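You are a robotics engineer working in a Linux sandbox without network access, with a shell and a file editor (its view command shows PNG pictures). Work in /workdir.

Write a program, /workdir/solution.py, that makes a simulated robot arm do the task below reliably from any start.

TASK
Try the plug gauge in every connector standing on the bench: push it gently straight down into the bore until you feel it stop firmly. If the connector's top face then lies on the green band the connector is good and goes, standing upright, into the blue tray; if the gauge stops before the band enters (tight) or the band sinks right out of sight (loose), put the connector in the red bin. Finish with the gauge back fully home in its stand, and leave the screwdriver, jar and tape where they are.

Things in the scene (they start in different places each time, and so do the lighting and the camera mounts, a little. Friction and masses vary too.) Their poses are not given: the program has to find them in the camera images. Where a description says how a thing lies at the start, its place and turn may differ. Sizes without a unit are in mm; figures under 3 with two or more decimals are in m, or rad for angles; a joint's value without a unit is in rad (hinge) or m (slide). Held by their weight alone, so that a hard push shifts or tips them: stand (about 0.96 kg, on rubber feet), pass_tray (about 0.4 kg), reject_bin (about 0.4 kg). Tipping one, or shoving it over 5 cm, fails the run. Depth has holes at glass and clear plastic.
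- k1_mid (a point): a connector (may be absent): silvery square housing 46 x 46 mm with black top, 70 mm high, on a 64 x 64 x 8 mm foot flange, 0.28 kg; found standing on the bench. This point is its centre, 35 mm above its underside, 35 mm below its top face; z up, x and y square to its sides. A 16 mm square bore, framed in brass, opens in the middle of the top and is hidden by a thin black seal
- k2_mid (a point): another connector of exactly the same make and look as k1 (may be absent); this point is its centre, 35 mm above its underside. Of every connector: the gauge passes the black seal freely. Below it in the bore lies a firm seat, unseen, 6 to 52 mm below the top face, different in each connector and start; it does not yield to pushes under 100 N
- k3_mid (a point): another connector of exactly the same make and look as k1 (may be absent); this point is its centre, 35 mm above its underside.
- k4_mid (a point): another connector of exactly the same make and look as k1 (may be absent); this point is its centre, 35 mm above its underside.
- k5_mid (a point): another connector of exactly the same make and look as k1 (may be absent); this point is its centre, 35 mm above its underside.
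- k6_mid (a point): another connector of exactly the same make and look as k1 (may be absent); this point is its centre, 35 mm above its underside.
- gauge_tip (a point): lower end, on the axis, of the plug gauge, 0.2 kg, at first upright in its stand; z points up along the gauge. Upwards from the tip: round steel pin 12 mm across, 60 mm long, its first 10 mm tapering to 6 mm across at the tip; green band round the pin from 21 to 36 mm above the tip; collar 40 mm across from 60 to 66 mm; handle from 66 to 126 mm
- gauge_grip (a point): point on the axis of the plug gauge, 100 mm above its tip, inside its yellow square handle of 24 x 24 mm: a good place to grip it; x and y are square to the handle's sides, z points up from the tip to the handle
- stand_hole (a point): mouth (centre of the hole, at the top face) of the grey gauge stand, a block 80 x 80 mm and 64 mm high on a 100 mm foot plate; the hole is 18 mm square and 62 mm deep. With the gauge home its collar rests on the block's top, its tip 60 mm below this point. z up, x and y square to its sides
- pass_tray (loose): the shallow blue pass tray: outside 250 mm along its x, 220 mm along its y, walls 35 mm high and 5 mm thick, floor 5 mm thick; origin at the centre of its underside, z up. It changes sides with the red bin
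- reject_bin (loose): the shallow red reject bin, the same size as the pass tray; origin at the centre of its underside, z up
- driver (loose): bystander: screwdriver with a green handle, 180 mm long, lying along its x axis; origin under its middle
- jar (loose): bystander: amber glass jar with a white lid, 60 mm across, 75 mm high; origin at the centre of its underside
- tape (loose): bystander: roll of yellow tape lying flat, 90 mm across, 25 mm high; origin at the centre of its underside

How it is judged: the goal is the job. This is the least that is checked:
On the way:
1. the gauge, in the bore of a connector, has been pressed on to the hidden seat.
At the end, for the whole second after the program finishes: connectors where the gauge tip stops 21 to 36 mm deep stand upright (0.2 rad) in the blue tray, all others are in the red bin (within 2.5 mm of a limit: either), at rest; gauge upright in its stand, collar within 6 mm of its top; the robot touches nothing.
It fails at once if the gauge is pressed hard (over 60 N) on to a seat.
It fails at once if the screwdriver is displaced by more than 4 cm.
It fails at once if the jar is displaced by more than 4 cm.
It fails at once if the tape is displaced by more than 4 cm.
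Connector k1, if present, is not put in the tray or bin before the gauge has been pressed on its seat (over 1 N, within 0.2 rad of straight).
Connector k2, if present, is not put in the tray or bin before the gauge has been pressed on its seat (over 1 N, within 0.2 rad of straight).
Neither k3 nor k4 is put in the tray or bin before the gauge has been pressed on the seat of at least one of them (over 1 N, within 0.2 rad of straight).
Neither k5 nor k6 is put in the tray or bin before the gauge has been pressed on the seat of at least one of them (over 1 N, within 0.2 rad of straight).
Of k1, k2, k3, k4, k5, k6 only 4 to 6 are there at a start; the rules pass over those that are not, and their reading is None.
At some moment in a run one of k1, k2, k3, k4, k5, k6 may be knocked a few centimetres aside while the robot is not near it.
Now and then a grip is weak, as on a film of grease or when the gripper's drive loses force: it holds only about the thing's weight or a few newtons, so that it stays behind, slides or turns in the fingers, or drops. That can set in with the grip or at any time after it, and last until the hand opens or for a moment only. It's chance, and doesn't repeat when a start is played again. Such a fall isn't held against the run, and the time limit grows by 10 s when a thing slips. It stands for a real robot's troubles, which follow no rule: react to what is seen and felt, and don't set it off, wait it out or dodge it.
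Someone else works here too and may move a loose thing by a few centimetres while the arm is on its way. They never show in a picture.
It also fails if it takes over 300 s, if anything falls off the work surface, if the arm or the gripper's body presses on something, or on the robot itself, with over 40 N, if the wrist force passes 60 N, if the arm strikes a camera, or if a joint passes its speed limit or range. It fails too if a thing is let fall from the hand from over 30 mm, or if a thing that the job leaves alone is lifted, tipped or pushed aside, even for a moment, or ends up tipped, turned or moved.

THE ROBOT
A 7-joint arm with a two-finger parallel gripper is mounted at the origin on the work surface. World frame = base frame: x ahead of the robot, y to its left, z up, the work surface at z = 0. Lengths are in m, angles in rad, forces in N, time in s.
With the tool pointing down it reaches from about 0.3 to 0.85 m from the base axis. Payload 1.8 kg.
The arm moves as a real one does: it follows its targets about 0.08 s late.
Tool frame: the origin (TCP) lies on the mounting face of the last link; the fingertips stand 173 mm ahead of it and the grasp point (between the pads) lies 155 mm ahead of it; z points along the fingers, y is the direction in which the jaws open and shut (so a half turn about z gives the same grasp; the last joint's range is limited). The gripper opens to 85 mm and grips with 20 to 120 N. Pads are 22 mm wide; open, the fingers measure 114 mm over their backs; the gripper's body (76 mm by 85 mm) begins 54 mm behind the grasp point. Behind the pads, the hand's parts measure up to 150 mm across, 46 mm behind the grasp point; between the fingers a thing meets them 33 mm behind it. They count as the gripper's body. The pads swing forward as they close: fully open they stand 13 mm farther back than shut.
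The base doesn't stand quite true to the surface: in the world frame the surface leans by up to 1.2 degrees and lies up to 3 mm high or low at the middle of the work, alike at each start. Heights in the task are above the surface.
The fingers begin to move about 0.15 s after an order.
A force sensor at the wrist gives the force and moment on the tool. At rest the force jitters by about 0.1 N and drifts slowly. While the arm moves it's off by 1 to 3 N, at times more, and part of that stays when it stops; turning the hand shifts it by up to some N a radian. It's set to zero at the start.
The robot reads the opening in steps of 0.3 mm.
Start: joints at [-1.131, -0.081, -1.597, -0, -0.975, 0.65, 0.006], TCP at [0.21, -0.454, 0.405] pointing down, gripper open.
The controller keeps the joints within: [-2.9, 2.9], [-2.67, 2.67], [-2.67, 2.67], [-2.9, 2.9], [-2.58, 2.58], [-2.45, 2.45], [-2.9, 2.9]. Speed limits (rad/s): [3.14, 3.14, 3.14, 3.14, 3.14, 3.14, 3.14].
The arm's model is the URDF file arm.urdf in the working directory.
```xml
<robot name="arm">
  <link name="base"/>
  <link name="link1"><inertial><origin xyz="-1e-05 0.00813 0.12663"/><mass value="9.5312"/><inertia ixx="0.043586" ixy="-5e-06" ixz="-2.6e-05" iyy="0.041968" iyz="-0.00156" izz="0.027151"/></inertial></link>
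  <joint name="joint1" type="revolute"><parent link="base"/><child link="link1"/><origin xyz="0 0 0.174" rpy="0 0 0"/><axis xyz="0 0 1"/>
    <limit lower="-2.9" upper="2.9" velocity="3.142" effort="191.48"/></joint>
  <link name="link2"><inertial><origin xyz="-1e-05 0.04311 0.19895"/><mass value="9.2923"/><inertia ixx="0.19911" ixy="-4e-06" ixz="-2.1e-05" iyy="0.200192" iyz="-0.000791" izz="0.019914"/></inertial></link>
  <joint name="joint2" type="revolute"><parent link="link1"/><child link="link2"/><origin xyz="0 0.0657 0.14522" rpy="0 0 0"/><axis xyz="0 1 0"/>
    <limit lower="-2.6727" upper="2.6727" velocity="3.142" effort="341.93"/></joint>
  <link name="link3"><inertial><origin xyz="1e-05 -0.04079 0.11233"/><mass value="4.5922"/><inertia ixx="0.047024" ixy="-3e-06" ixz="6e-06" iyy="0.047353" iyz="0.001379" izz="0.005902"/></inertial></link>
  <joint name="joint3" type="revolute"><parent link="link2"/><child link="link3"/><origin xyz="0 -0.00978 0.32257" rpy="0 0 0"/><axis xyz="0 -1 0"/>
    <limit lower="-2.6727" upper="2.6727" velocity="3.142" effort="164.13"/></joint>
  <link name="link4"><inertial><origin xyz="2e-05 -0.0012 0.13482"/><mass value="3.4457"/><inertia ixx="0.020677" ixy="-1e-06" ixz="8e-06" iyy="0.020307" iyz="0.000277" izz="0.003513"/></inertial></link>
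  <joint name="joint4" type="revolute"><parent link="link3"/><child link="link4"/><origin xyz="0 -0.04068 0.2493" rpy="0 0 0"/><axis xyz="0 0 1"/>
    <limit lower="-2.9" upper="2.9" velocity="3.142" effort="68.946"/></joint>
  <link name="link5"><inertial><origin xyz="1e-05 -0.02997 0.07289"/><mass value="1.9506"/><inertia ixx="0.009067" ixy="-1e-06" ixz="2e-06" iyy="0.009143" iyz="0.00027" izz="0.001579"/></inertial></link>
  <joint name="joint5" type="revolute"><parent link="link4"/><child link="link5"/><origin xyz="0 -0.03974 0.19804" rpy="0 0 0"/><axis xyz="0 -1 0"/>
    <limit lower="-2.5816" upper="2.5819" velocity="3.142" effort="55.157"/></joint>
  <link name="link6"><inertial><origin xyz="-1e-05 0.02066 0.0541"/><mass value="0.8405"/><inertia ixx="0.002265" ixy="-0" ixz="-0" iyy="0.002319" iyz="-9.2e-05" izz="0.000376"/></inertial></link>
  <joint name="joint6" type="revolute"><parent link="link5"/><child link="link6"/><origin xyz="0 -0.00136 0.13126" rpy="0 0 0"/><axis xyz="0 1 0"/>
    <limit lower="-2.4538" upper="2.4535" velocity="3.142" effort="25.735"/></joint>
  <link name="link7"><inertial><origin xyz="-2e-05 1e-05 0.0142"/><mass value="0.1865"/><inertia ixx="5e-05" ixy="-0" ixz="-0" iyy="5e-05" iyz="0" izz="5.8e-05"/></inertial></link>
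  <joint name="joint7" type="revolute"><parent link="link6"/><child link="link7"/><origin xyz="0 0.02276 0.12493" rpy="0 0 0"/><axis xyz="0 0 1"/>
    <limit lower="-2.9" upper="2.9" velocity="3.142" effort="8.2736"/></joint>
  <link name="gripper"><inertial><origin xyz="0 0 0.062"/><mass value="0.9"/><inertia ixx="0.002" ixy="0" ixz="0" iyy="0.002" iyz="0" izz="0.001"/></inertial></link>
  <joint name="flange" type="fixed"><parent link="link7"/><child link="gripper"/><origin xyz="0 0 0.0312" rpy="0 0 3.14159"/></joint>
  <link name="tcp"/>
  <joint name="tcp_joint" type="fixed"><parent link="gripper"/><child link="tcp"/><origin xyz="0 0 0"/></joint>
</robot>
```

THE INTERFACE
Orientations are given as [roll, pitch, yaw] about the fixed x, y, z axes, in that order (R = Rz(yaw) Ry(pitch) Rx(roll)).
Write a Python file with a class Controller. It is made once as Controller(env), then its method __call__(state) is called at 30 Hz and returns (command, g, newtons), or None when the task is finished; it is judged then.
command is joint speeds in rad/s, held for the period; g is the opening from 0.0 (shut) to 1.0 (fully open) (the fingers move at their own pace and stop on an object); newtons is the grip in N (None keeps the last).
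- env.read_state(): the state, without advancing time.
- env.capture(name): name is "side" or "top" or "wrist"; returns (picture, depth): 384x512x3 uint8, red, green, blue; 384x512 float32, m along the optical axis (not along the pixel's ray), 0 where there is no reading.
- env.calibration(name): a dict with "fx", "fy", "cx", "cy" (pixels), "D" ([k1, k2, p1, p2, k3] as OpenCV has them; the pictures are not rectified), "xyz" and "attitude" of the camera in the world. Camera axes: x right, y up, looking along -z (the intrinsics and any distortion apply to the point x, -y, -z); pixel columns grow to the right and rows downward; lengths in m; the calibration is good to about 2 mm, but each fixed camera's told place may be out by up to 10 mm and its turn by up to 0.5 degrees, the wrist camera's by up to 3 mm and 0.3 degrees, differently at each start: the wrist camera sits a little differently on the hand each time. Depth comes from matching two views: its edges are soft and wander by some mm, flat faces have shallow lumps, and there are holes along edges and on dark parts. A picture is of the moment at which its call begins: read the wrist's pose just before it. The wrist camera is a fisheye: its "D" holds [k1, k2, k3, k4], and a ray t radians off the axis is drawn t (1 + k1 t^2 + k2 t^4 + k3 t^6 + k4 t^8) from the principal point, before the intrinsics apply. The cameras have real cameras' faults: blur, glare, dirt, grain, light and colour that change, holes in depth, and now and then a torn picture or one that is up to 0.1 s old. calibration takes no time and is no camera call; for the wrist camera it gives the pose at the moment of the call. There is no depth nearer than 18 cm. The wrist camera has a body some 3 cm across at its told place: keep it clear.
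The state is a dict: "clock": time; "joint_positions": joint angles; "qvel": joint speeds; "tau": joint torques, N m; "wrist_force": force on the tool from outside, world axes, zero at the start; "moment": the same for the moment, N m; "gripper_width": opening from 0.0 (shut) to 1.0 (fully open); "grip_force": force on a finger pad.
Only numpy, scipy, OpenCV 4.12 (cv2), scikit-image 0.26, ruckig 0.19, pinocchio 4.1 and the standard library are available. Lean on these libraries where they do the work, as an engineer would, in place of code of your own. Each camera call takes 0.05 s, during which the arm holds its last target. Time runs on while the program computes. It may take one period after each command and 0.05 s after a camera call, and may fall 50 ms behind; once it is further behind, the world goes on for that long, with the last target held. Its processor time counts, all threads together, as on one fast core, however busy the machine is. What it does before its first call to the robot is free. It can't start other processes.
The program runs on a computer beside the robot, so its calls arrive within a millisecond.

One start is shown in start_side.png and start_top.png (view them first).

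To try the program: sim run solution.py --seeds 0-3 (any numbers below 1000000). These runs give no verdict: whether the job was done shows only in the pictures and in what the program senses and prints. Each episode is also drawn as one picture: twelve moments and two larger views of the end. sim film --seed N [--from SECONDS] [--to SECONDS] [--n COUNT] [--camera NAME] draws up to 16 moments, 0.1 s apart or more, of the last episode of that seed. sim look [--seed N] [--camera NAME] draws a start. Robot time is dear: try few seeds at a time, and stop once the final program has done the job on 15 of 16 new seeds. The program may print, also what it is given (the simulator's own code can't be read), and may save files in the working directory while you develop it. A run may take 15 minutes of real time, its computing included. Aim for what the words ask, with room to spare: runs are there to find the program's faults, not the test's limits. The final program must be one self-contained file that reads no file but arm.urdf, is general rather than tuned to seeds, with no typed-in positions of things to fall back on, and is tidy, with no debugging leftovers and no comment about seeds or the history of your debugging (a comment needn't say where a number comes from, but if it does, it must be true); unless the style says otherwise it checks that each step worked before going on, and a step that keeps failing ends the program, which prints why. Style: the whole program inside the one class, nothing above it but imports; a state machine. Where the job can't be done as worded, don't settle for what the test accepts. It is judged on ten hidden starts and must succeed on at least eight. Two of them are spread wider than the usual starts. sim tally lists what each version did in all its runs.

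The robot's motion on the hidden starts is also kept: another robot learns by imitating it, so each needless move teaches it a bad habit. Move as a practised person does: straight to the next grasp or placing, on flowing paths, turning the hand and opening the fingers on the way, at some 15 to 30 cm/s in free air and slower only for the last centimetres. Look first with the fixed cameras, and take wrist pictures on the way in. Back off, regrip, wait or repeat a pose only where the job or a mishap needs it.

```bash
cd /workdir; ls -la; sim --help; nproc; python -V
```

View /workdir/start_side.png

View /workdir/start_top.png

```text
total 436
drwxr-xr-x  3 agent agent   4096 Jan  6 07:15 .
drwxr-xr-x 23 root  root    4096 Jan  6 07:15 ..
-rw-r--r--  1 agent agent   3490 Jan  1  1970 arm.urdf
drwxr-xr-x  2 agent agent   4096 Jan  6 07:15 pics
-rw-r--r--  1 agent agent 200079 Jan  1  1970 start_side.png
-rw-r--r--  1 agent agent 228726 Jan  1  1970 start_top.png
usage: sim [-h] {run,look,film,tally} ...

positional arguments:
  {run,look,film,tally}

options:
  -h, --help            show this help message and exit
4
Python 3.13.15
```

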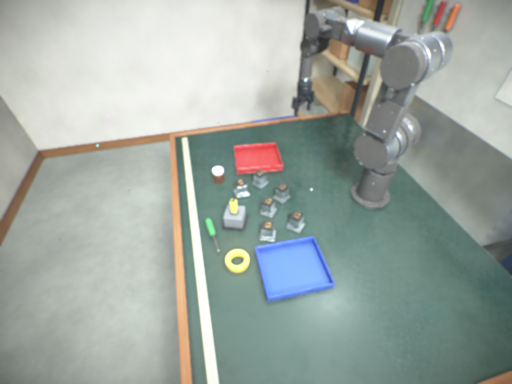

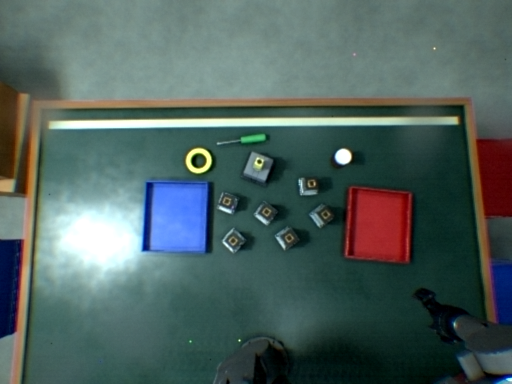

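```bash
cd /workdir; for c in run look film tally; do sim $c -h; done; ls pics; sim tally; python -c "import matplotlib; print(matplotlib.__version__)"; pip list 2>/dev/null
```

```text
usage: sim run [-h] [--seeds SEEDS] [--film] program

positional arguments:
  program

options:
  -h, --help     show this help message and exit
  --seeds SEEDS
  --film
usage: sim look [-h] [--seed SEED] [--camera CAMERA]

options:
  -h, --help       show this help message and exit
  --seed SEED
  --camera CAMERA
usage: sim film [-h] [--seed SEED] [--from START] [--to STOP] [--n N]
                [--camera CAMERA]

options:
  -h, --help       show this help message and exit
  --seed SEED
  --from START
  --to STOP
  --n N
  --camera CAMERA
usage: sim tally [-h] [program]

positional arguments:
  program

options:
  -h, --help  show this help message and exit
no runs yet
Traceback (most recent call last):
  File "<string>", line 1, in <module>
    import matplotlib; print(matplotlib.__version__)
    ^^^^^^^^^^^^^^^^^
ModuleNotFoundError: No module named 'matplotlib'
```

```bash
cd /workdir; mkdir -p dev data; cat > dev/probe0.py <<'E'
import numpy as np, pickle, time, os
class Controller:
    def __init__(s, env):
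        s.env=env
    def __call__(s, st):
        d={'st':st}
        for n in ['top','side','wrist']:
            d[n]=[(s.env.calibration(n),)+tuple(s.env.capture(n)) for i in range(3)]
            print(n,d[n][0][0])
        print(st)
        k=len(os.listdir('/workdir/data'))
        pickle.dump(d,open(f'/workdir/data/p0_{k}.pkl','wb'))
        return None
E
time sim run dev/probe0.py --seeds 0-1; ls data pics
```

```text
seed 0: ran (1.75 s)
  peaks (forces smoothed over 0.04 s; joint_speed as a share of its limit): {'wrist_N': 0.12, 'joint_speed': 0.0}
  printed:
    top {'fx': 338.336, 'fy': 338.336, 'cx': 255.5, 'cy': 191.5, 'D': array([-0.05,  0.06,  0.  ,  0.  ,  0.  ]), 'xyz': array([0.40000278, 0.02798904, 1.2169523 ]), 'attitude': array([ 0.16724832, -0.01042713, -1.58103214])}
    side {'fx': 269.7142857142857, 'fy': 269.7142857142857, 'cx': 259.3857142857143, 'cy': 206.35714285714286, 'D': array([-0.015,  0.   ,  0.   ,  0.   ,  0.   ]), 'xyz': array([0.74253443, 0.80557826, 0.89414536]), 'attitude': array([ 0.78264776, -0.00430013,  2.95269772])}
    wrist {'fx': 173.67466666666667, 'fy': 154.57066666666665, 'cx': 256.1453333333333, 'cy': 194.23066666666668, 'D': array([-0.01477, -0.03108,  0.00975, -0.00104]), 'xyz': array([ 0.24841491, -0.52001098,  0.37038742]), 'attitude': array([-3.12600185e-01,  2.46487511e-03, -2.70811652e+00])}
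    {'clock': 0.0, 'joint_positions': array([-1.13084711e+00, -7.54604540e-02, -1.59722916e+00,  1.37555535e-03,
           -9.77390173e-01,  6.50317148e-01,  6.23881627e-03]), 'qvel': array([ 3.98054619e-04, -2.20899590e-04,  3.07666371e-04, -7.00928550e-05,
           -5.23629783e-04,  2.93024583e-03,  4.35086802e-04]), 'tau': array([-1.46746503e-01, -3.48353584e+01,  4.68558018e+01, -1.80222408e+00,
            2.17150998e+00,  5.54971813e-02,  3.79209040e-02]), 'wrist_force': array([0., 0., 0.]), 'moment': array([-0.00195474, -0.0012644 , -0.00294024]), 'grip_force': 0.0, 'gripper_width': 0.9985948477751755}
seed 1: ran (1.75 s)
  peaks (forces smoothed over 0.04 s; joint_speed as a share of its limit): {'wrist_N': 0.12, 'joint_speed': 0.0}
  printed:
    top {'fx': 338.336, 'fy': 338.336, 'cx': 255.5, 'cy': 191.5, 'D': array([-0.05,  0.06,  0.  ,  0.  ,  0.  ]), 'xyz': array([0.37732237, 0.04023166, 1.23443553]), 'attitude': array([ 0.1763179 , -0.00213246, -1.59055733])}
    side {'fx': 269.7142857142857, 'fy': 269.7142857142857, 'cx': 259.3857142857143, 'cy': 206.35714285714286, 'D': array([-0.015,  0.   ,  0.   ,  0.   ,  0.   ]), 'xyz': array([0.74202208, 0.8196257 , 0.90891244]), 'attitude': array([0.77736186, 0.02861273, 2.9160175 ])}
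    wrist {'fx': 173.67466666666667, 'fy': 154.57066666666665, 'cx': 256.1453333333333, 'cy': 194.23066666666668, 'D': array([-0.01477, -0.03108,  0.00975, -0.00104]), 'xyz': array([ 0.24841441, -0.52001107,  0.37038612]), 'attitude': array([-3.12600185e-01,  2.46487511e-03, -2.70811652e+00])}
    {'clock': 0.0, 'joint_positions': array([-1.13082256e+00, -7.54379489e-02, -1.59726340e+00,  1.35111177e-03,
           -9.77383236e-01,  6.50382102e-01,  6.19027804e-03]), 'qvel': array([ 4.98890284e-04,  3.51868978e-05,  1.62326348e-03,  5.26445999e-04,
           -4.37071768e-04,  2.40683000e-03,  6.32642251e-04]), 'tau': array([-1.41208296e-01, -3.47941489e+01,  4.68756128e+01, -1.75316876e+00,
            2.20821890e+00,  7.13245235e-02,  3.72756737e-02]), 'wrist_force': array([0., 0., 0.]), 'moment': array([ 0.00290145, -0.00663839,  0.00196404]), 'grip_force': 0.0, 'gripper_width': 0.9985948477751755}
2 run
data:
p0_0.pkl
p0_1.pkl

pics:

real	0m4.649s
user	0m0.022s
sys	0m0.005s
```

```bash
cd /workdir; ls -R . | head -30; cat > dev/a0.py <<'E'
import pickle,numpy as np,cv2,pinocchio as pin
from scipy.spatial.transform import Rotation as Rot
np.set_printoptions(precision=4,suppress=True)
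m=pin.buildModelFromUrdf('arm.urdf');da=m.createData();f=m.getFrameId('tcp')
d=pickle.load(open('data/p0_0.pkl','rb'))
pin.framesForwardKinematics(m,da,d['st']['joint_positions']);T=da.oMf[f].homogeneous;print(T)
c=d['wrist'][0][0];C=np.eye(4);C[:3,:3]=Rot.from_euler('xyz',c['attitude']).as_matrix();C[:3,3]=c['xyz']
print(np.linalg.inv(T)@C)
def cloud(c,dep):
    K=np.array([[c['fx'],0,c['cx']],[0,c['fy'],c['cy']],[0,0,1]])
    uv=np.stack(np.meshgrid(np.arange(512.),np.arange(384.)),-1).reshape(-1,1,2)
    xy=(cv2.fisheye.undistortPoints(uv,K,np.array(c['D'])) if len(c['D'])==4 else cv2.undistortPoints(uv,K,c['D'])).reshape(384,512,2)
    r=np.dstack([xy[...,0],-xy[...,1],-np.ones((384,512))])
    return (r*dep[...,None])@Rot.from_euler('xyz',c['attitude']).as_matrix().T+c['xyz']
rows=[]
for n in ['top','side','wrist']:
    c,im,dep=d[n][0];P=cloud(c,dep)
    h=cv2.applyColorMap(np.clip((P[...,2]+.02)/.14*255,0,255).astype(np.uint8),cv2.COLORMAP_TURBO);h[dep==0]=0
    a=np.hstack([im[...,::-1],h])
    if n=='top': 
        cv2.imwrite('pics/t.png',cv2.resize(np.vstack([im[120:280,130:430,::-1],h[120:280,130:430]]),None,fx=4,fy=4,interpolation=cv2.INTER_NEAREST))
    rows.append(a)
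cv2.imwrite('pics/a.png',np.vstack(rows))
E
python dev/a0.py
```

View /workdir/pics/a.png

View /workdir/pics/t.png

```text
.:
arm.urdf
data
dev
pics
start_side.png
start_top.png

./data:
p0_0.pkl
p0_1.pkl

./dev:
probe0.py

./pics:
[[ 0.4203 -0.9074 -0.0021  0.2104]
 [-0.9074 -0.4203  0.0077 -0.4535]
 [-0.0079 -0.0013 -1.      0.4016]
 [ 0.      0.      0.      1.    ]]
[[-0.0003  0.9539  0.3     0.0766]
 [ 1.     -0.0001  0.0012 -0.0065]
 [ 0.0011  0.3    -0.9539  0.0306]
 [ 0.      0.      0.      1.    ]]
```

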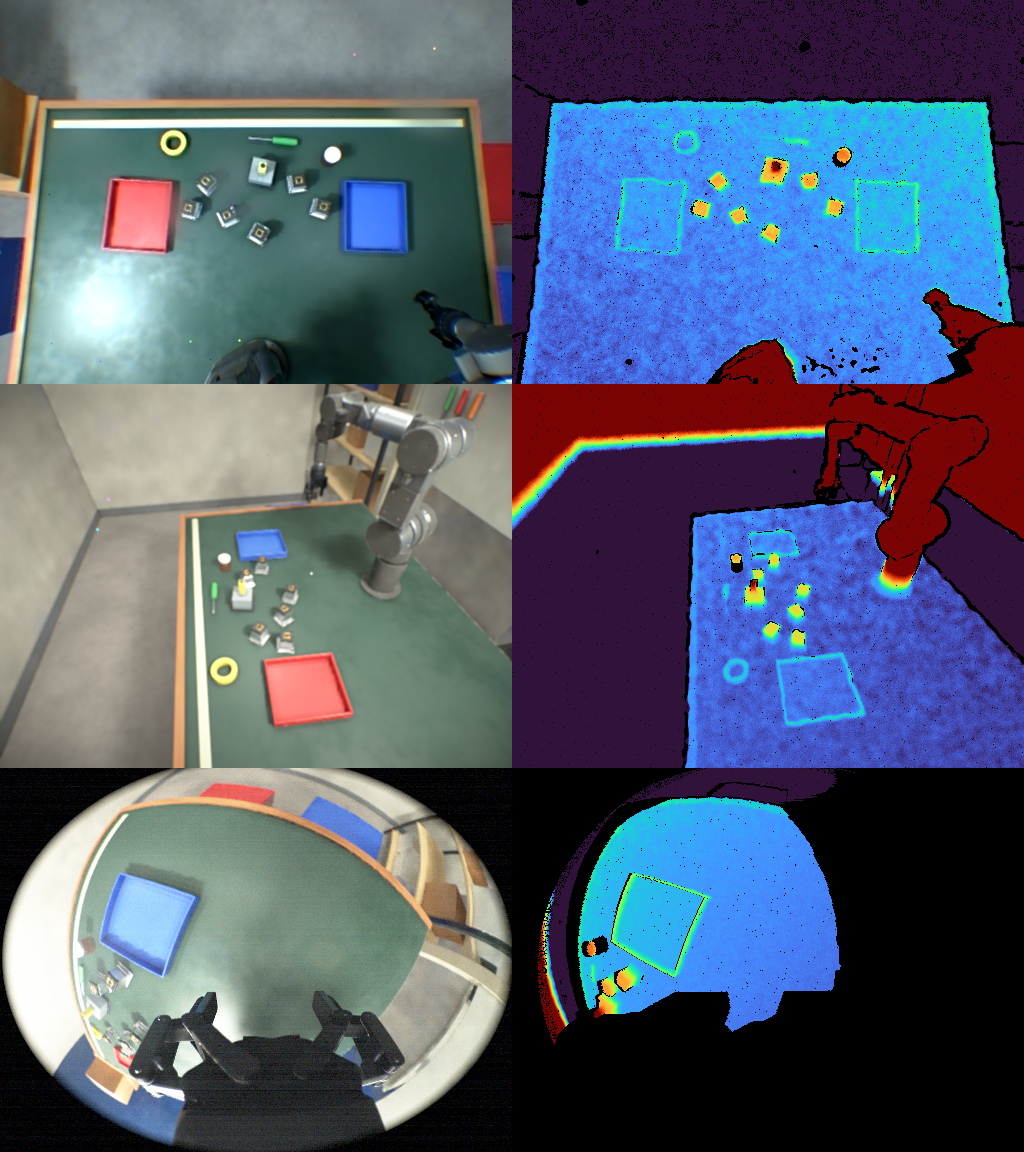

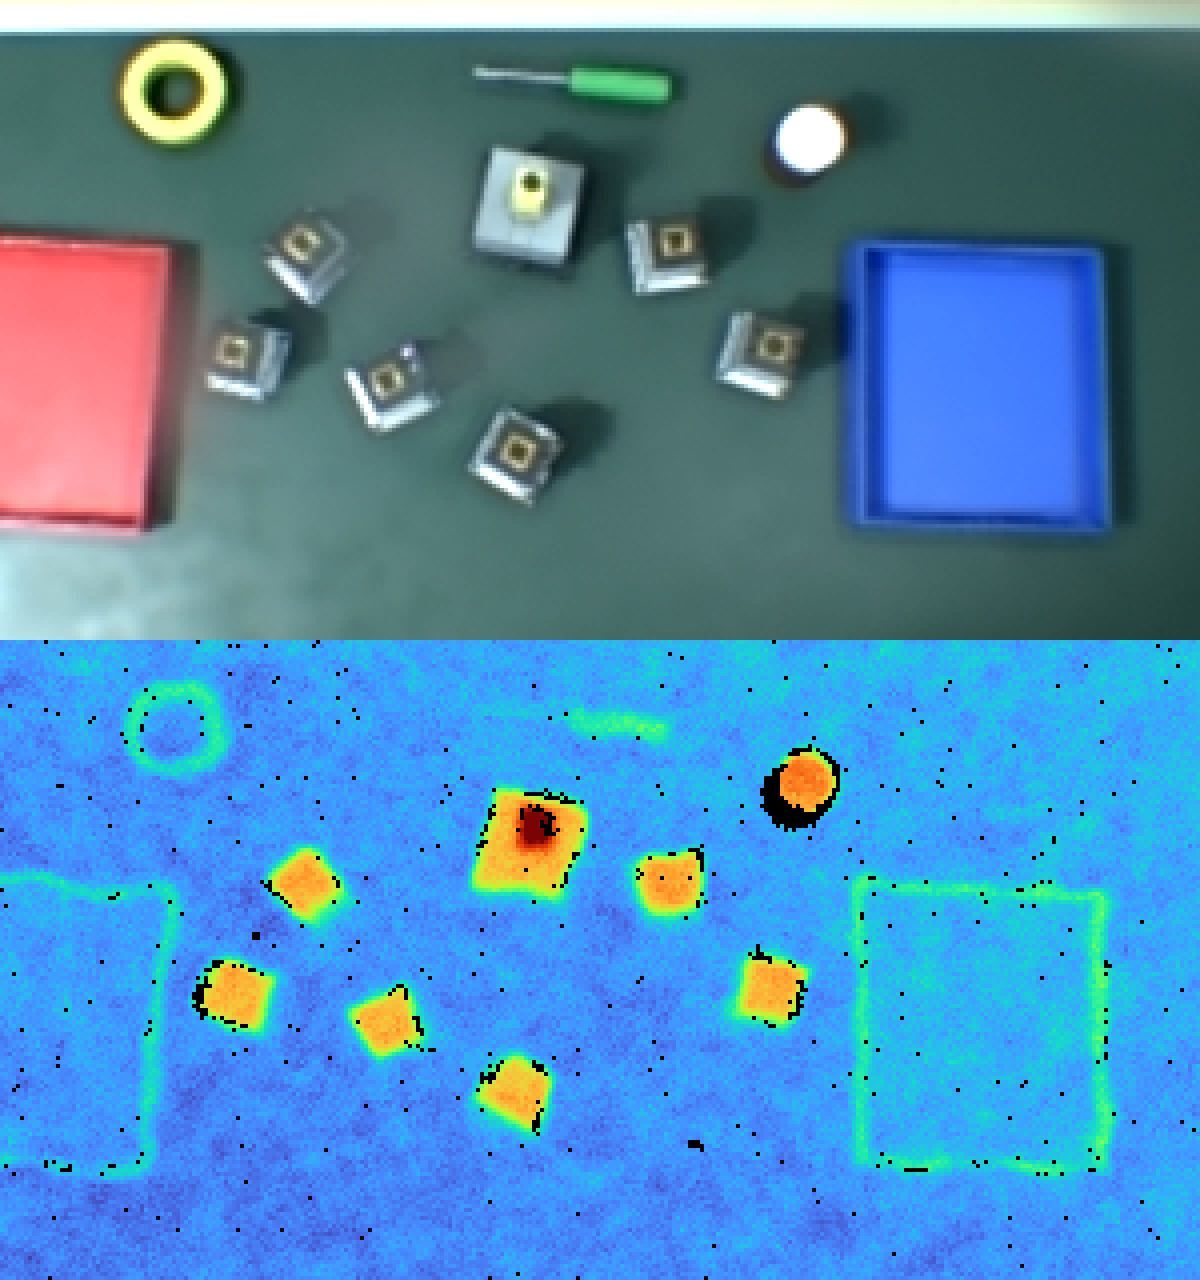

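```bash
cd /workdir; for s in 2 3 4 5 6 7 8 9 10 11 12 13; do sim look --seed $s --camera top; done; ls pics . ; sim tally
```

```text
picture: /workdir/pics/look_1.png
picture: /workdir/pics/look_2.png
picture: /workdir/pics/look_3.png
picture: /workdir/pics/look_4.png
picture: /workdir/pics/look_5.png
picture: /workdir/pics/look_6.png
picture: /workdir/pics/look_7.png
picture: /workdir/pics/look_8.png
picture: /workdir/pics/look_9.png
picture: /workdir/pics/look_10.png
picture: /workdir/pics/look_11.png
picture: /workdir/pics/look_12.png
.:
arm.urdf
data
dev
pics
start_side.png
start_top.png

pics:
a.png
look_1.png
look_10.png
look_11.png
look_12.png
look_2.png
look_3.png
look_4.png
look_5.png
look_6.png
look_7.png
look_8.png
look_9.png
t.png
version 1, dev/probe0.py: 2 runs, on seeds 0-1; peak wrist force 0 N, highest fall 0 mm, largest shift of a thing to be left alone 0 mm
The program as it stands hasn't run.
```

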